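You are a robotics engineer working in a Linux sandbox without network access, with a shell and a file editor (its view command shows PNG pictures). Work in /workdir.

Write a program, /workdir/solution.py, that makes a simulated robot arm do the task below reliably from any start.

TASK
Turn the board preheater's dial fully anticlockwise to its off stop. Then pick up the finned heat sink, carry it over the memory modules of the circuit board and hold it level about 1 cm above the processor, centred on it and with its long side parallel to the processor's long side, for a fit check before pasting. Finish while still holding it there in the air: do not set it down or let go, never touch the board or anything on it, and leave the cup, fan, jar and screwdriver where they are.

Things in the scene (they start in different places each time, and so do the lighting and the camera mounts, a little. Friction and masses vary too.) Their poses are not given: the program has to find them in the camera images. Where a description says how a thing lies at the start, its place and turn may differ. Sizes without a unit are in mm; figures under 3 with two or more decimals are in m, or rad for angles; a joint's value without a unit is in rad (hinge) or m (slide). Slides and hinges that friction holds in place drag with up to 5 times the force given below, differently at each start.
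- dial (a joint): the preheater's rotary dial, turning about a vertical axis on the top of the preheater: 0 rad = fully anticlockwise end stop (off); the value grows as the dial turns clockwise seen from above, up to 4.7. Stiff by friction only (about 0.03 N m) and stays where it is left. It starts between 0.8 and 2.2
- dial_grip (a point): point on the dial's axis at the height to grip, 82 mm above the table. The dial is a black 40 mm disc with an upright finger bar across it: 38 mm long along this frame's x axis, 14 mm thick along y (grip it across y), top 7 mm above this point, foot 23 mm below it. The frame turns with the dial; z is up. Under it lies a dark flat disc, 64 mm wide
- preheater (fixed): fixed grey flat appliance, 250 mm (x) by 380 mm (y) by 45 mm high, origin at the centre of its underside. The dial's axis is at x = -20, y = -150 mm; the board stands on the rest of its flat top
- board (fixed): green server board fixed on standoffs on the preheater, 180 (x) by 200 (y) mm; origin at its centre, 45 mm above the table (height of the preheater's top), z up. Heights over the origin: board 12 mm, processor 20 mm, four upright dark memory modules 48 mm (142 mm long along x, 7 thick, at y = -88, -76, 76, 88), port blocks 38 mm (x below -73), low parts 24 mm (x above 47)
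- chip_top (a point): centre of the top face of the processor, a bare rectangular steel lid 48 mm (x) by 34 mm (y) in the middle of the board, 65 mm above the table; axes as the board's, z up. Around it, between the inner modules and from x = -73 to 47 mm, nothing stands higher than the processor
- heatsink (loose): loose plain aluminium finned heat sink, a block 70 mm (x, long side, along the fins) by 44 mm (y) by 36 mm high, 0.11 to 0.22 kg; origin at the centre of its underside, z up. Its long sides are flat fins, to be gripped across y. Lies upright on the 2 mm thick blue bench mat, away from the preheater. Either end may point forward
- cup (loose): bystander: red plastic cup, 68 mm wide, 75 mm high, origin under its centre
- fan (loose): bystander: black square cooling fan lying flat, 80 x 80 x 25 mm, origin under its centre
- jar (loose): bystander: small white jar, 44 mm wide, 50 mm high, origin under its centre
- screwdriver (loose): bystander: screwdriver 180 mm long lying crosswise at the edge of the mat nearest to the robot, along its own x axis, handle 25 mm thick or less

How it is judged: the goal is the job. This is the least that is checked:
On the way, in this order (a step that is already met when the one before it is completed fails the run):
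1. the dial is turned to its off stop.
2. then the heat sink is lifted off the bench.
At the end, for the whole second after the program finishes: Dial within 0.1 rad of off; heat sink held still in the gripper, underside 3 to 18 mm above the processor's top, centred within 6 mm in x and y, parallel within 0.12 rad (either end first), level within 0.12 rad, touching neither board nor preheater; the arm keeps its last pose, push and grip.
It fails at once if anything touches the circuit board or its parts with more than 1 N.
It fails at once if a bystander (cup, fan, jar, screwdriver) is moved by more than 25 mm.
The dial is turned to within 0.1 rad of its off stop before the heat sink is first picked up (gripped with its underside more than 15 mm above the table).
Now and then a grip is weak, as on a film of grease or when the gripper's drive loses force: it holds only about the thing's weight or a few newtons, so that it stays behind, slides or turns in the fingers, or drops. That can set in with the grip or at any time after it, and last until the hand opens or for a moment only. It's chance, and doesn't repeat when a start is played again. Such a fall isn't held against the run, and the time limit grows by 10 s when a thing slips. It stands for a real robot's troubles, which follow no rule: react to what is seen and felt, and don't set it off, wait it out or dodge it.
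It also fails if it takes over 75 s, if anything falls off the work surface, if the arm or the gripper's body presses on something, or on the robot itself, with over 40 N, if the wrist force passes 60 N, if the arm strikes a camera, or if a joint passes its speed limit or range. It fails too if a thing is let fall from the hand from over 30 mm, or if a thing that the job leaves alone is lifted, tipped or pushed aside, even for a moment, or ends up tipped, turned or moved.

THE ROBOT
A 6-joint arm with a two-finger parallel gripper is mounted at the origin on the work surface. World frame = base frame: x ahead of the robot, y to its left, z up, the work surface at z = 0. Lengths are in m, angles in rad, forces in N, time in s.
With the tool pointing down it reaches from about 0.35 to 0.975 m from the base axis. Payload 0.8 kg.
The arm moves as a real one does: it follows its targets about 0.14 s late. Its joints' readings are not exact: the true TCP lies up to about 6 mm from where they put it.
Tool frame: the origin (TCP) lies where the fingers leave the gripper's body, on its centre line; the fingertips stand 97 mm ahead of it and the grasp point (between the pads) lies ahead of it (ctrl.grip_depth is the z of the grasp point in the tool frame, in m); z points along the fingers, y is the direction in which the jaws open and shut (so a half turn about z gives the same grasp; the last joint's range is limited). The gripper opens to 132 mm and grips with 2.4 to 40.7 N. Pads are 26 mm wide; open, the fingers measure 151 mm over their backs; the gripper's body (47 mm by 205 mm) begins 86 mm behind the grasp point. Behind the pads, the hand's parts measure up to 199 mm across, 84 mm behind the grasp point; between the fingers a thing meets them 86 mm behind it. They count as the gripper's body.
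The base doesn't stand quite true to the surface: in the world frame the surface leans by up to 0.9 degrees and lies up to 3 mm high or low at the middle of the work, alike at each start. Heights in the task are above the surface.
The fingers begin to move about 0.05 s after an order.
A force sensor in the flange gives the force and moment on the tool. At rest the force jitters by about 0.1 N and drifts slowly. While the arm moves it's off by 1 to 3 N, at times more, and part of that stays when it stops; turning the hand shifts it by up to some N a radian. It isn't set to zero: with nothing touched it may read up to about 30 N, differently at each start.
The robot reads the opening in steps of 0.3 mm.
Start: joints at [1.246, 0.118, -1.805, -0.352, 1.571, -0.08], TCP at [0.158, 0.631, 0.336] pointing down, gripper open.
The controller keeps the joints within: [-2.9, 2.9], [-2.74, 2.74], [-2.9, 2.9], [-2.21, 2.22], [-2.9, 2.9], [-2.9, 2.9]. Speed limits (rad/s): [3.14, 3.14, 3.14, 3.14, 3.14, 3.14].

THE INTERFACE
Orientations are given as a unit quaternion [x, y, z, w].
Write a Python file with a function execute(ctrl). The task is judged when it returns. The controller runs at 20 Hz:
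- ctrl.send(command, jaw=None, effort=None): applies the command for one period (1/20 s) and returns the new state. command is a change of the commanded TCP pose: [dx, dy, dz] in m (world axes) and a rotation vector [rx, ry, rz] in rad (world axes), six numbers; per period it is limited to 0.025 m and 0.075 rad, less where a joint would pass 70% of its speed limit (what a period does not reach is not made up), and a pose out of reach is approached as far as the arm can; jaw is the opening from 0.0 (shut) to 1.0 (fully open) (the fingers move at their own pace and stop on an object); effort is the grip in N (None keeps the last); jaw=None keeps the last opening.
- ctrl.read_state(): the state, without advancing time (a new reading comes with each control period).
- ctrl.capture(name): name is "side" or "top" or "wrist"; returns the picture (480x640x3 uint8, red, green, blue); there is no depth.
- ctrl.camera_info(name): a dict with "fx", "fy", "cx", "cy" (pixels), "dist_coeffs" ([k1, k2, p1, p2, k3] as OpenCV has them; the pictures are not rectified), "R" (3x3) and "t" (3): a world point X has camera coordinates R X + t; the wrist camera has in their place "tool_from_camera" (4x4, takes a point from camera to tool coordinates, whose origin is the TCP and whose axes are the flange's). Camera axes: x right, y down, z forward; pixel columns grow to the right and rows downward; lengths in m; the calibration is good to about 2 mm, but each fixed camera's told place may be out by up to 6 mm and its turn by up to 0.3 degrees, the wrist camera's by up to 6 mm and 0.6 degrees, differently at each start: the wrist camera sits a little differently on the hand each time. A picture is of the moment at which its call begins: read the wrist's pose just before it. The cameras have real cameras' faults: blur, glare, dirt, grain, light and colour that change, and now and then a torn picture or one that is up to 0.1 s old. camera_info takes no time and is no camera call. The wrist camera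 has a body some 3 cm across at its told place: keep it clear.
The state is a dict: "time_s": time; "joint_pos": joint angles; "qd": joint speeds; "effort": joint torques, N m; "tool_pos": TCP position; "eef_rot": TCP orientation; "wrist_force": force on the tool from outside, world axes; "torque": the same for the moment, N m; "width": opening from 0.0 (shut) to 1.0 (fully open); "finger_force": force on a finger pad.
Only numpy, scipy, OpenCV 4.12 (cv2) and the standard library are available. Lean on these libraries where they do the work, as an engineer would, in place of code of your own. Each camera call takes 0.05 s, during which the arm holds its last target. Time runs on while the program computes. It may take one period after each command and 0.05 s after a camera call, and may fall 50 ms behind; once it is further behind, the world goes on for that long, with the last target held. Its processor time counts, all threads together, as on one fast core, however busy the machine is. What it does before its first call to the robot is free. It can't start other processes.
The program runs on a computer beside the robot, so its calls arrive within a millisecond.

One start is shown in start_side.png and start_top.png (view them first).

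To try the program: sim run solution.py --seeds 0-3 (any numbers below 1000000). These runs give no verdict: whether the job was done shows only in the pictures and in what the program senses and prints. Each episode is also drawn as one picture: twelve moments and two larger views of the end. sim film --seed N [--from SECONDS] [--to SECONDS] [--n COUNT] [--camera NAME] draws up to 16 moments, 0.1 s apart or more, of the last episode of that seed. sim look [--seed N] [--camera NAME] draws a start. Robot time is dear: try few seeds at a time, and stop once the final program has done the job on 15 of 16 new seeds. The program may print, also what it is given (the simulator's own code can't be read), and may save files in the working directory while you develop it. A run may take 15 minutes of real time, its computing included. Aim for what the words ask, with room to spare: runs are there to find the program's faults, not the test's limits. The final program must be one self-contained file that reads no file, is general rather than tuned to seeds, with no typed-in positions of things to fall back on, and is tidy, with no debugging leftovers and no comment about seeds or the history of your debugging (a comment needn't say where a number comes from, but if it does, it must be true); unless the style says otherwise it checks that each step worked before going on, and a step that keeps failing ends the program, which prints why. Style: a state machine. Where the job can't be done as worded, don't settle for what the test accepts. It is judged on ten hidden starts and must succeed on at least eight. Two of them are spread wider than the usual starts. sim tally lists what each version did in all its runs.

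```bash
cd /workdir; ls -la; sim --help; sim run --help; sim film --help; sim look --help; nproc; python3 -c "import cv2, scipy; print(cv2.__version__, scipy.__version__)"
```

View /workdir/start_side.png

View /workdir/start_top.png

```text
total 632
drwxr-xr-x  3 agent agent   4096 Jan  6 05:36 .
drwxr-xr-x 23 root  root    4096 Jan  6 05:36 ..
drwxr-xr-x  2 agent agent   4096 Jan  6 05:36 pics
-rw-r--r--  1 agent agent 360620 Jan  1  1970 start_side.png
-rw-r--r--  1 agent agent 269300 Jan  1  1970 start_top.png
usage: sim [-h] {run,look,film,tally} ...

positional arguments:
  {run,look,film,tally}

options:
  -h, --help            show this help message and exit
usage: sim run [-h] [--seeds SEEDS] [--film] program

positional arguments:
  program

options:
  -h, --help     show this help message and exit
  --seeds SEEDS
  --film
usage: sim film [-h] [--seed SEED] [--from START] [--to STOP] [--n N]
                [--camera CAMERA]

options:
  -h, --help       show this help message and exit
  --seed SEED
  --from START
  --to STOP
  --n N
  --camera CAMERA
usage: sim look [-h] [--seed SEED] [--camera CAMERA]

options:
  -h, --help       show this help message and exit
  --seed SEED
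  --camera CAMERA
4
4.12.0 1.16.1
```

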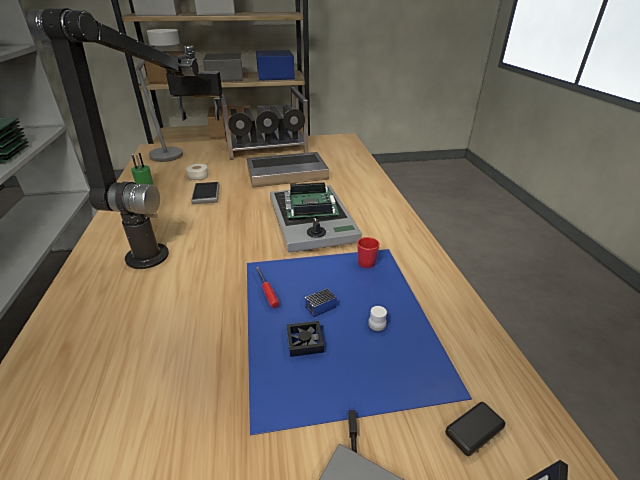

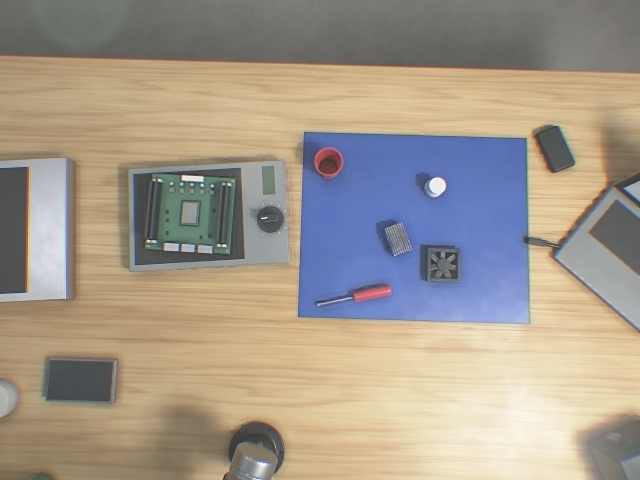

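```bash
cd /workdir; mkdir -p dev; cat > dev/p0.py <<'E'
import numpy as np, cv2
def execute(ctrl):
    np.set_printoptions(precision=4,suppress=True)
    print(ctrl.read_state()); print(ctrl.grip_depth, [a for a in dir(ctrl) if not a.startswith('_')])
    for c in ("side","top","wrist"):
        print(c,ctrl.camera_info(c))
        cv2.imwrite(f"dev/s_{c}.png",ctrl.capture(c)[...,::-1])
E
sim run dev/p0.py --seeds 0; for s in 1 2 3 4 5 6 7 8; do sim look --seed $s --camera top; done; ls pics dev
```

```text
seed 0: ran (1.45 s)
  peaks (forces smoothed over 0.04 s; joint_speed as a share of its limit): {'wrist_N': 0.61, 'joint_speed': 0.01}
  printed:
    {'time_s': 0.0, 'joint_pos': array([ 1.247 ,  0.1257, -1.8056, -0.337 ,  1.5736, -0.0801]), 'qd': array([ 0.0009, -0.0106,  0.0283, -0.039 ,  0.0035, -0.0012]), 'effort': array([ -0.0003, -12.2173,  14.1548,  -1.7816,  -0.005 ,   0.0107]), 'tool_pos': array([0.1562, 0.6296, 0.3278]), 'eef_rot': array([ 0.7877,  0.6159, -0.0106,  0.0053]), 'wrist_force': array([ 2.2706,  4.0772, -6.811 ]), 'torque': array([ 0.1107, -0.1373, -0.0445]), 'finger_force': 0.0, 'width': 1.0000151125887864}
    0.0858 ['MotionError', 'camera_info', 'capture', 'grip_depth', 'read_state', 'send']
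    side {'fx': 382.3, 'fy': 382.3, 'cx': 322.2, 'cy': 246.3, 'dist_coeffs': array([0., 0., 0., 0., 0.]), 'R': array([[ 0.9863, -0.1648,  0.0055],
           [-0.086 , -0.543 , -0.8353],
           [ 0.1406,  0.8234, -0.5498]]), 't': array([-0.5554,  0.0312,  1.2297])}
    top {'fx': 492.14, 'fy': 492.14, 'cx': 316.42, 'cy': 217.2, 'dist_coeffs': array([0., 0., 0., 0., 0.]), 'R': array([[-0.0073, -1.    , -0.0047],
           [-0.9947,  0.0078, -0.1022],
           [ 0.1022,  0.0039, -0.9948]]), 't': array([-0.1461,  0.5425,  1.1656])}
    wrist {'fx': 492.0, 'fy': 492.0, 'cx': 319.6, 'cy': 209.0, 'dist_coeffs': array([ 0.16, -0.22,  0.  ,  0.  ,  0.  ]), 'tool_from_camera': array([[-0.0008, -0.9559, -0.2937,  0.0856],
           [ 1.    , -0.0006, -0.0006,  0.0166],
           [ 0.0004, -0.2937,  0.9559, -0.0706],
           [ 0.    ,  0.    ,  0.    ,  1.    ]])}
1 run
picture: /workdir/pics/look_1.png
picture: /workdir/pics/look_2.png
picture: /workdir/pics/look_3.png
picture: /workdir/pics/look_4.png
picture: /workdir/pics/look_5.png
picture: /workdir/pics/look_6.png
picture: /workdir/pics/look_7.png
picture: /workdir/pics/look_8.png
dev:
p0.py
s_side.png
s_top.png
s_wrist.png

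pics:
look_1.png
look_2.png
look_3.png
look_4.png
look_5.png
look_6.png
look_7.png
look_8.png
```

```bash
cd /workdir; python3 -c "
import cv2,numpy as np
I=[cv2.imread(f'pics/look_{i}.png') for i in range(1,9)]+[cv2.imread('dev/s_wrist.png')]
print([i.shape for i in I])
cv2.imwrite('dev/m.png',np.vstack([np.hstack(I[i:i+3]) for i in (0,3,6)]))"
```

View /workdir/dev/m.png

```text
[(480, 640, 3), (480, 640, 3), (480, 640, 3), (480, 640, 3), (480, 640, 3), (480, 640, 3), (480, 640, 3), (480, 640, 3), (480, 640, 3)]
```

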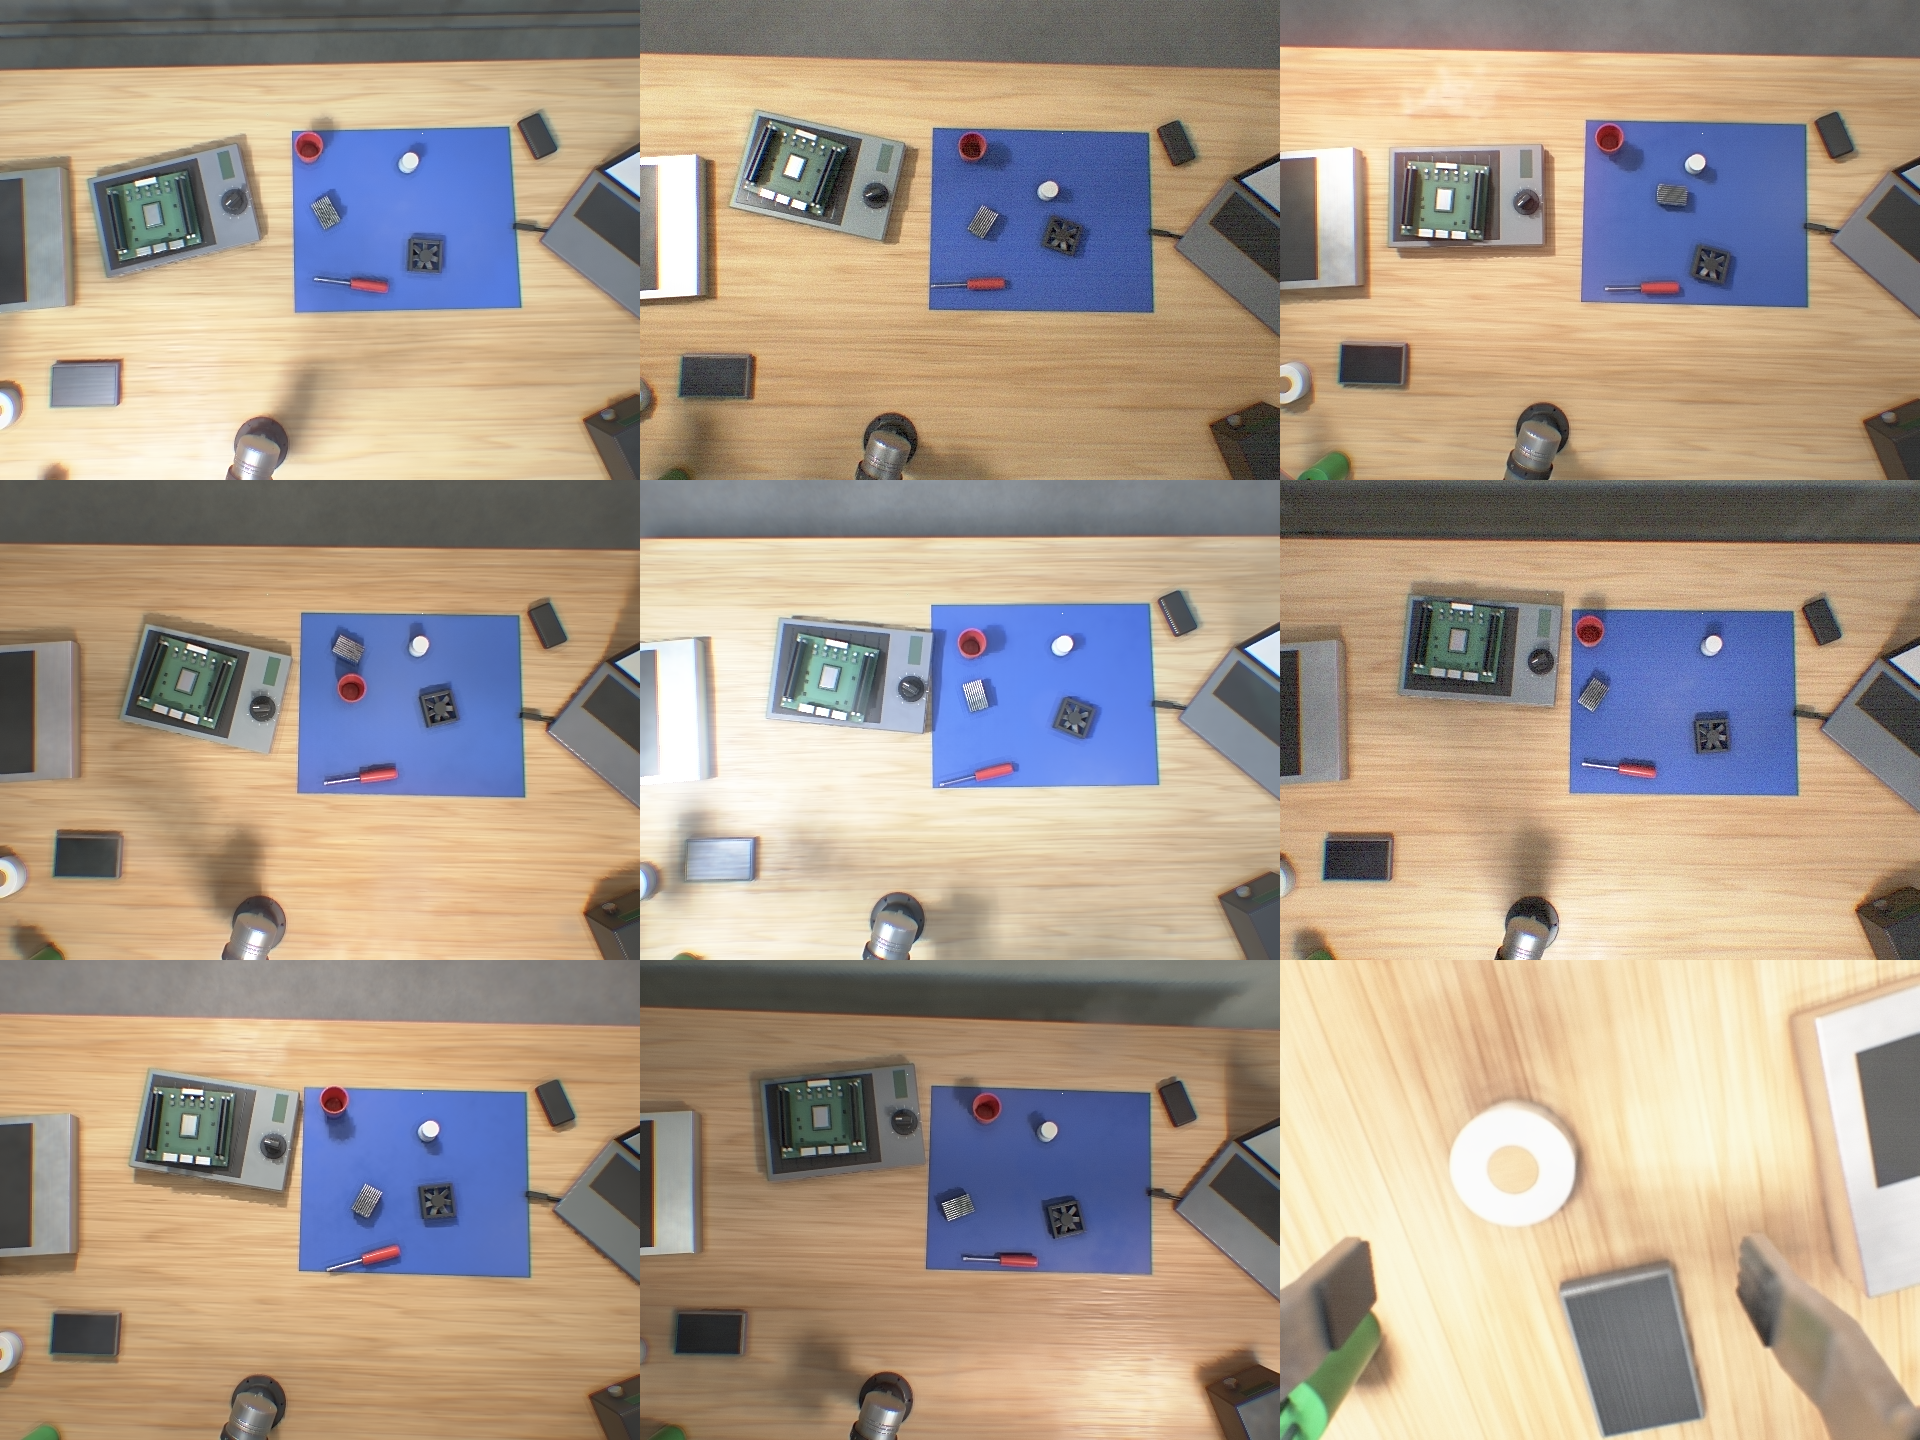

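```bash
cd /workdir; cat > dev/p1.py <<'E'
import numpy as np, cv2, pickle, os
from scipy.spatial.transform import Rotation as Rot
def down(yaw): return Rot.from_euler('z',yaw)*Rot.from_euler('x',np.pi)
def back(ci,uv,z):
    d=ci['R'].T@np.array([(uv[0]-ci['cx'])/ci['fx'],(uv[1]-ci['cy'])/ci['fy'],1]); o=-ci['R'].T@ci['t']
    return o+d*(z-o[2])/d[2]
def execute(ctrl):
    np.set_printoptions(precision=4,suppress=True)
    s=ctrl.read_state(); log=[]; shots=[]
    C=[s['tool_pos'].copy(),Rot.from_quat(s['eef_rot'])]
    info={c:ctrl.camera_info(c) for c in('top','side','wrist')}
    def shot(tag,c='wrist'):
        s=ctrl.read_state(); im=ctrl.capture(c); shots.append((tag,c,s,im)); return im
    def move(p,yaw,T,jaw=None,wait=12):
        p0,r0=C[0].copy(),C[1]; rv=(down(yaw)*r0.inv()).as_rotvec(); n=int(T*20)
        for i in range(1,n+wait+1):
            u=min(1,i/n); u=u**3*(10-15*u+6*u*u)
            pp=p0+(np.array(p)-p0)*u; rr=Rot.from_rotvec(rv*u)*r0
            s=ctrl.send(np.r_[pp-C[0],(rr*C[1].inv()).as_rotvec()],jaw=jaw); C[0],C[1]=pp,rr
            log.append((pp,rr.as_quat(),s))
        print(round(s['time_s'],2),'err',(s['tool_pos']-pp)*1e3,(Rot.from_quat(s['eef_rot'])*rr.inv()).as_rotvec(),s['joint_pos'],s['wrist_force'],s['torque'])
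    im=shot('top','top'); shot('side','side'); shot('start')
    hsv=cv2.cvtColor(cv2.GaussianBlur(im,(0,0),1.2),cv2.COLOR_RGB2HSV)
    def big(m):
        return max(cv2.findContours(m,cv2.RETR_EXTERNAL,cv2.CHAIN_APPROX_NONE)[0],key=cv2.contourArea)
    b=back(info['top'],cv2.minAreaRect(big(cv2.inRange(hsv,(45,50,40),(90,255,255))))[0],.057)
    blue=cv2.inRange(hsv,(102,90,30),(125,255,255)); m=np.zeros_like(blue); cv2.fillConvexPoly(m,cv2.convexHull(big(blue)),255)
    m=cv2.erode(m,np.ones((5,5)))&~blue
    n,l,st,ce=cv2.connectedComponentsWithStats(m); c=[]
    for i in range(1,n):
        if st[i,4]>200:
            v=np.median(hsv[l==i],axis=0); print(st[i],v)
            if v[1]<90: c.append((abs(st[i,4]-680),i))
    h=back(info['top'],ce[min(c)[1]],.025); print(b,h)
    move([b[0]-.02,b[1],.30],0,2.5); shot('board_hi')
    move([b[0]-.05,b[1],.225],0,1,jaw=.34); shot('board_lo')
    move([b[0]-.04,b[1]-.15,.24],0,1.2,jaw=.34); shot('dial')
    move([b[0]-.02,b[1]-.13,.24],-1.2,1.5,jaw=0); shot('dial2')
    move([h[0]-.02,h[1],.25],0,1.8,jaw=.6); shot('hs')
    move([h[0],h[1],.20],0,.8,jaw=1); shot('hs2'); shot('side2','side')
    k=len([f for f in os.listdir('dev') if f.startswith('sv')])
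    pickle.dump((info,shots,log),open(f'dev/sv{k}.pkl','wb'))
E
sim run dev/p1.py --seeds 2;sim run dev/p1.py --seeds 5; cat > dev/mont.py <<'E'
import cv2,numpy as np
def mont(I,n=3,f='dev/m.png',rgb=True):
    I=list(I)
    while len(I)%n: I.append(np.zeros_like(I[0]))
    m=np.vstack([np.hstack(I[i:i+n]) for i in range(0,len(I),n)])
    cv2.imwrite(f,m[...,::-1] if rgb and m.ndim==3 else m)
E
python3 -c "
import pickle
from dev.mont import mont
for k in (0,1):
    i,s,l=pickle.load(open(f'dev/sv{k}.pkl','rb')); mont([x[3] for x in s[3:9]],3,f'dev/m{k}.png')"
```

View /workdir/dev/m0.png

View /workdir/dev/m1.png

```text
seed 2: ran (14.2 s)
  peaks (forces smoothed over 0.04 s; joint_speed as a share of its limit): {'wrist_N': 2.04, 'joint_speed': 0.55}
  printed:
    [317 131  31  32 780] [147. 145. 104.]
    [397 180  23  21 357] [106.  16. 199.]
    [328 206  30  32 578] [118.  14. 117.]
    [403 216  39  39 950] [114.  35.  69.]
    [292 277  74  14 584] [145. 118. 136.]
    [0.6455 0.152  0.057 ] [ 0.5329 -0.2159  0.025 ]
    3.25 err [0.7466 3.001  7.8968] [-0.0027 -0.0227  0.0013] [ 0.1635  0.1296 -1.8648 -0.4456  1.5645  0.1622] [-2.1191 -2.9683 -5.8293] [ 0.1079 -0.0073 -0.035 ]
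    4.9 err [0.815  2.9293 8.0979] [-0.0042 -0.0235  0.0018] [ 0.1718  0.1584 -2.0171 -0.6272  1.5627  0.1699] [-1.7265 -2.4878 -5.573 ] [ 0.1129  0.0159 -0.0226]
    6.75 err [1.0044 2.7003 7.8015] [-0.0052 -0.0229  0.0015] [-0.077   0.116  -2.0281 -0.5966  1.5674 -0.0786] [-1.5789 -2.0384 -6.0112] [ 0.1006 -0.0005 -0.0325]
    8.9 err [1.1479 1.3485 7.9081] [-0.0228 -0.0039 -0.0012] [-0.0406  0.1625 -1.9669 -0.5634  1.5481  1.1605] [-3.0455 -1.2629 -5.9071] [ 0.0528 -0.0969  0.0058]
    11.35 err [2.033  2.8966 8.1354] [-0.0055 -0.0231  0.0038] [-0.4867 -0.0121 -2.137  -0.5772  1.5768 -0.4905] [-1.9423 -2.887  -5.391 ] [ 0.1053  0.0015 -0.0283]
    12.8 err [0.8805 1.3759 7.5551] [-0.0045 -0.0224 -0.0009] [-0.4737  0.1109 -2.1406 -0.7027  1.577  -0.4727] [-1.957  -2.4574 -5.5168] [ 0.0959 -0.0051 -0.0247]
seed 2 drawn, picture: /workdir/pics/film_2_2.png
1 run
seed 5: ran (14.2 s)
  peaks (forces smoothed over 0.04 s; joint_speed as a share of its limit): {'wrist_N': 1.93, 'joint_speed': 0.54}
  printed:
    [317 148  31  31 758] [175. 125. 159.]
    [412 155  22  21 348] [106.  17. 251.]
    [323 200  25  31 543] [113.  38. 196.]
    [415 219  38  38 875] [111.  56. 111.]
    [333 283  41  18 482] [168. 117. 196.]
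    [0.5812 0.1536 0.057 ] [ 0.5353 -0.194   0.025 ]
    3.25 err [1.1942 1.6193 7.9035] [-0.003  -0.0227 -0.0009] [ 0.182  -0.0126 -2.0153 -0.4537  1.5637  0.1829] [ 3.7577 -5.785  -1.102 ] [-0.413  -0.2318  0.0041]
    4.9 err [1.4198 1.0689 8.0972] [-0.0047 -0.0235 -0.0011] [ 0.1913  0.0213 -2.168  -0.6406  1.5617  0.1923] [ 4.4303 -5.9969 -0.0125] [-0.3978 -0.2542  0.0055]
    6.75 err [1.0729 1.9299 7.5622] [-0.0019 -0.0228 -0.0002] [-0.0855 -0.0316 -2.183  -0.6035  1.5709 -0.0853] [ 4.1605 -6.6775 -1.0803] [-0.4276 -0.2531  0.007 ]
    8.9 err [1.2842 1.1362 7.8578] [-0.0232 -0.0038 -0.0011] [-0.0427  0.0189 -2.1246 -0.5776  1.5478  1.1583] [ 4.1251 -9.2757 -0.2023] [-0.575  -0.2421 -0.3526]
    11.35 err [1.4439 1.3458 7.9348] [-0.0056 -0.0226  0.0009] [-0.4522 -0.0253 -2.1505 -0.5772  1.5756 -0.4531] [ 4.2022 -6.0112 -0.8157] [-0.4228 -0.2669 -0.0035]
    12.8 err [1.6494 0.9548 8.5109] [-0.0052 -0.0242 -0.001 ] [-0.4374  0.0991 -2.1521 -0.7045  1.5763 -0.4363] [ 4.0904 -6.1747 -0.3966] [-0.3919 -0.2162  0.015 ]
seed 5 drawn, picture: /workdir/pics/film_3_5.png
1 run
```

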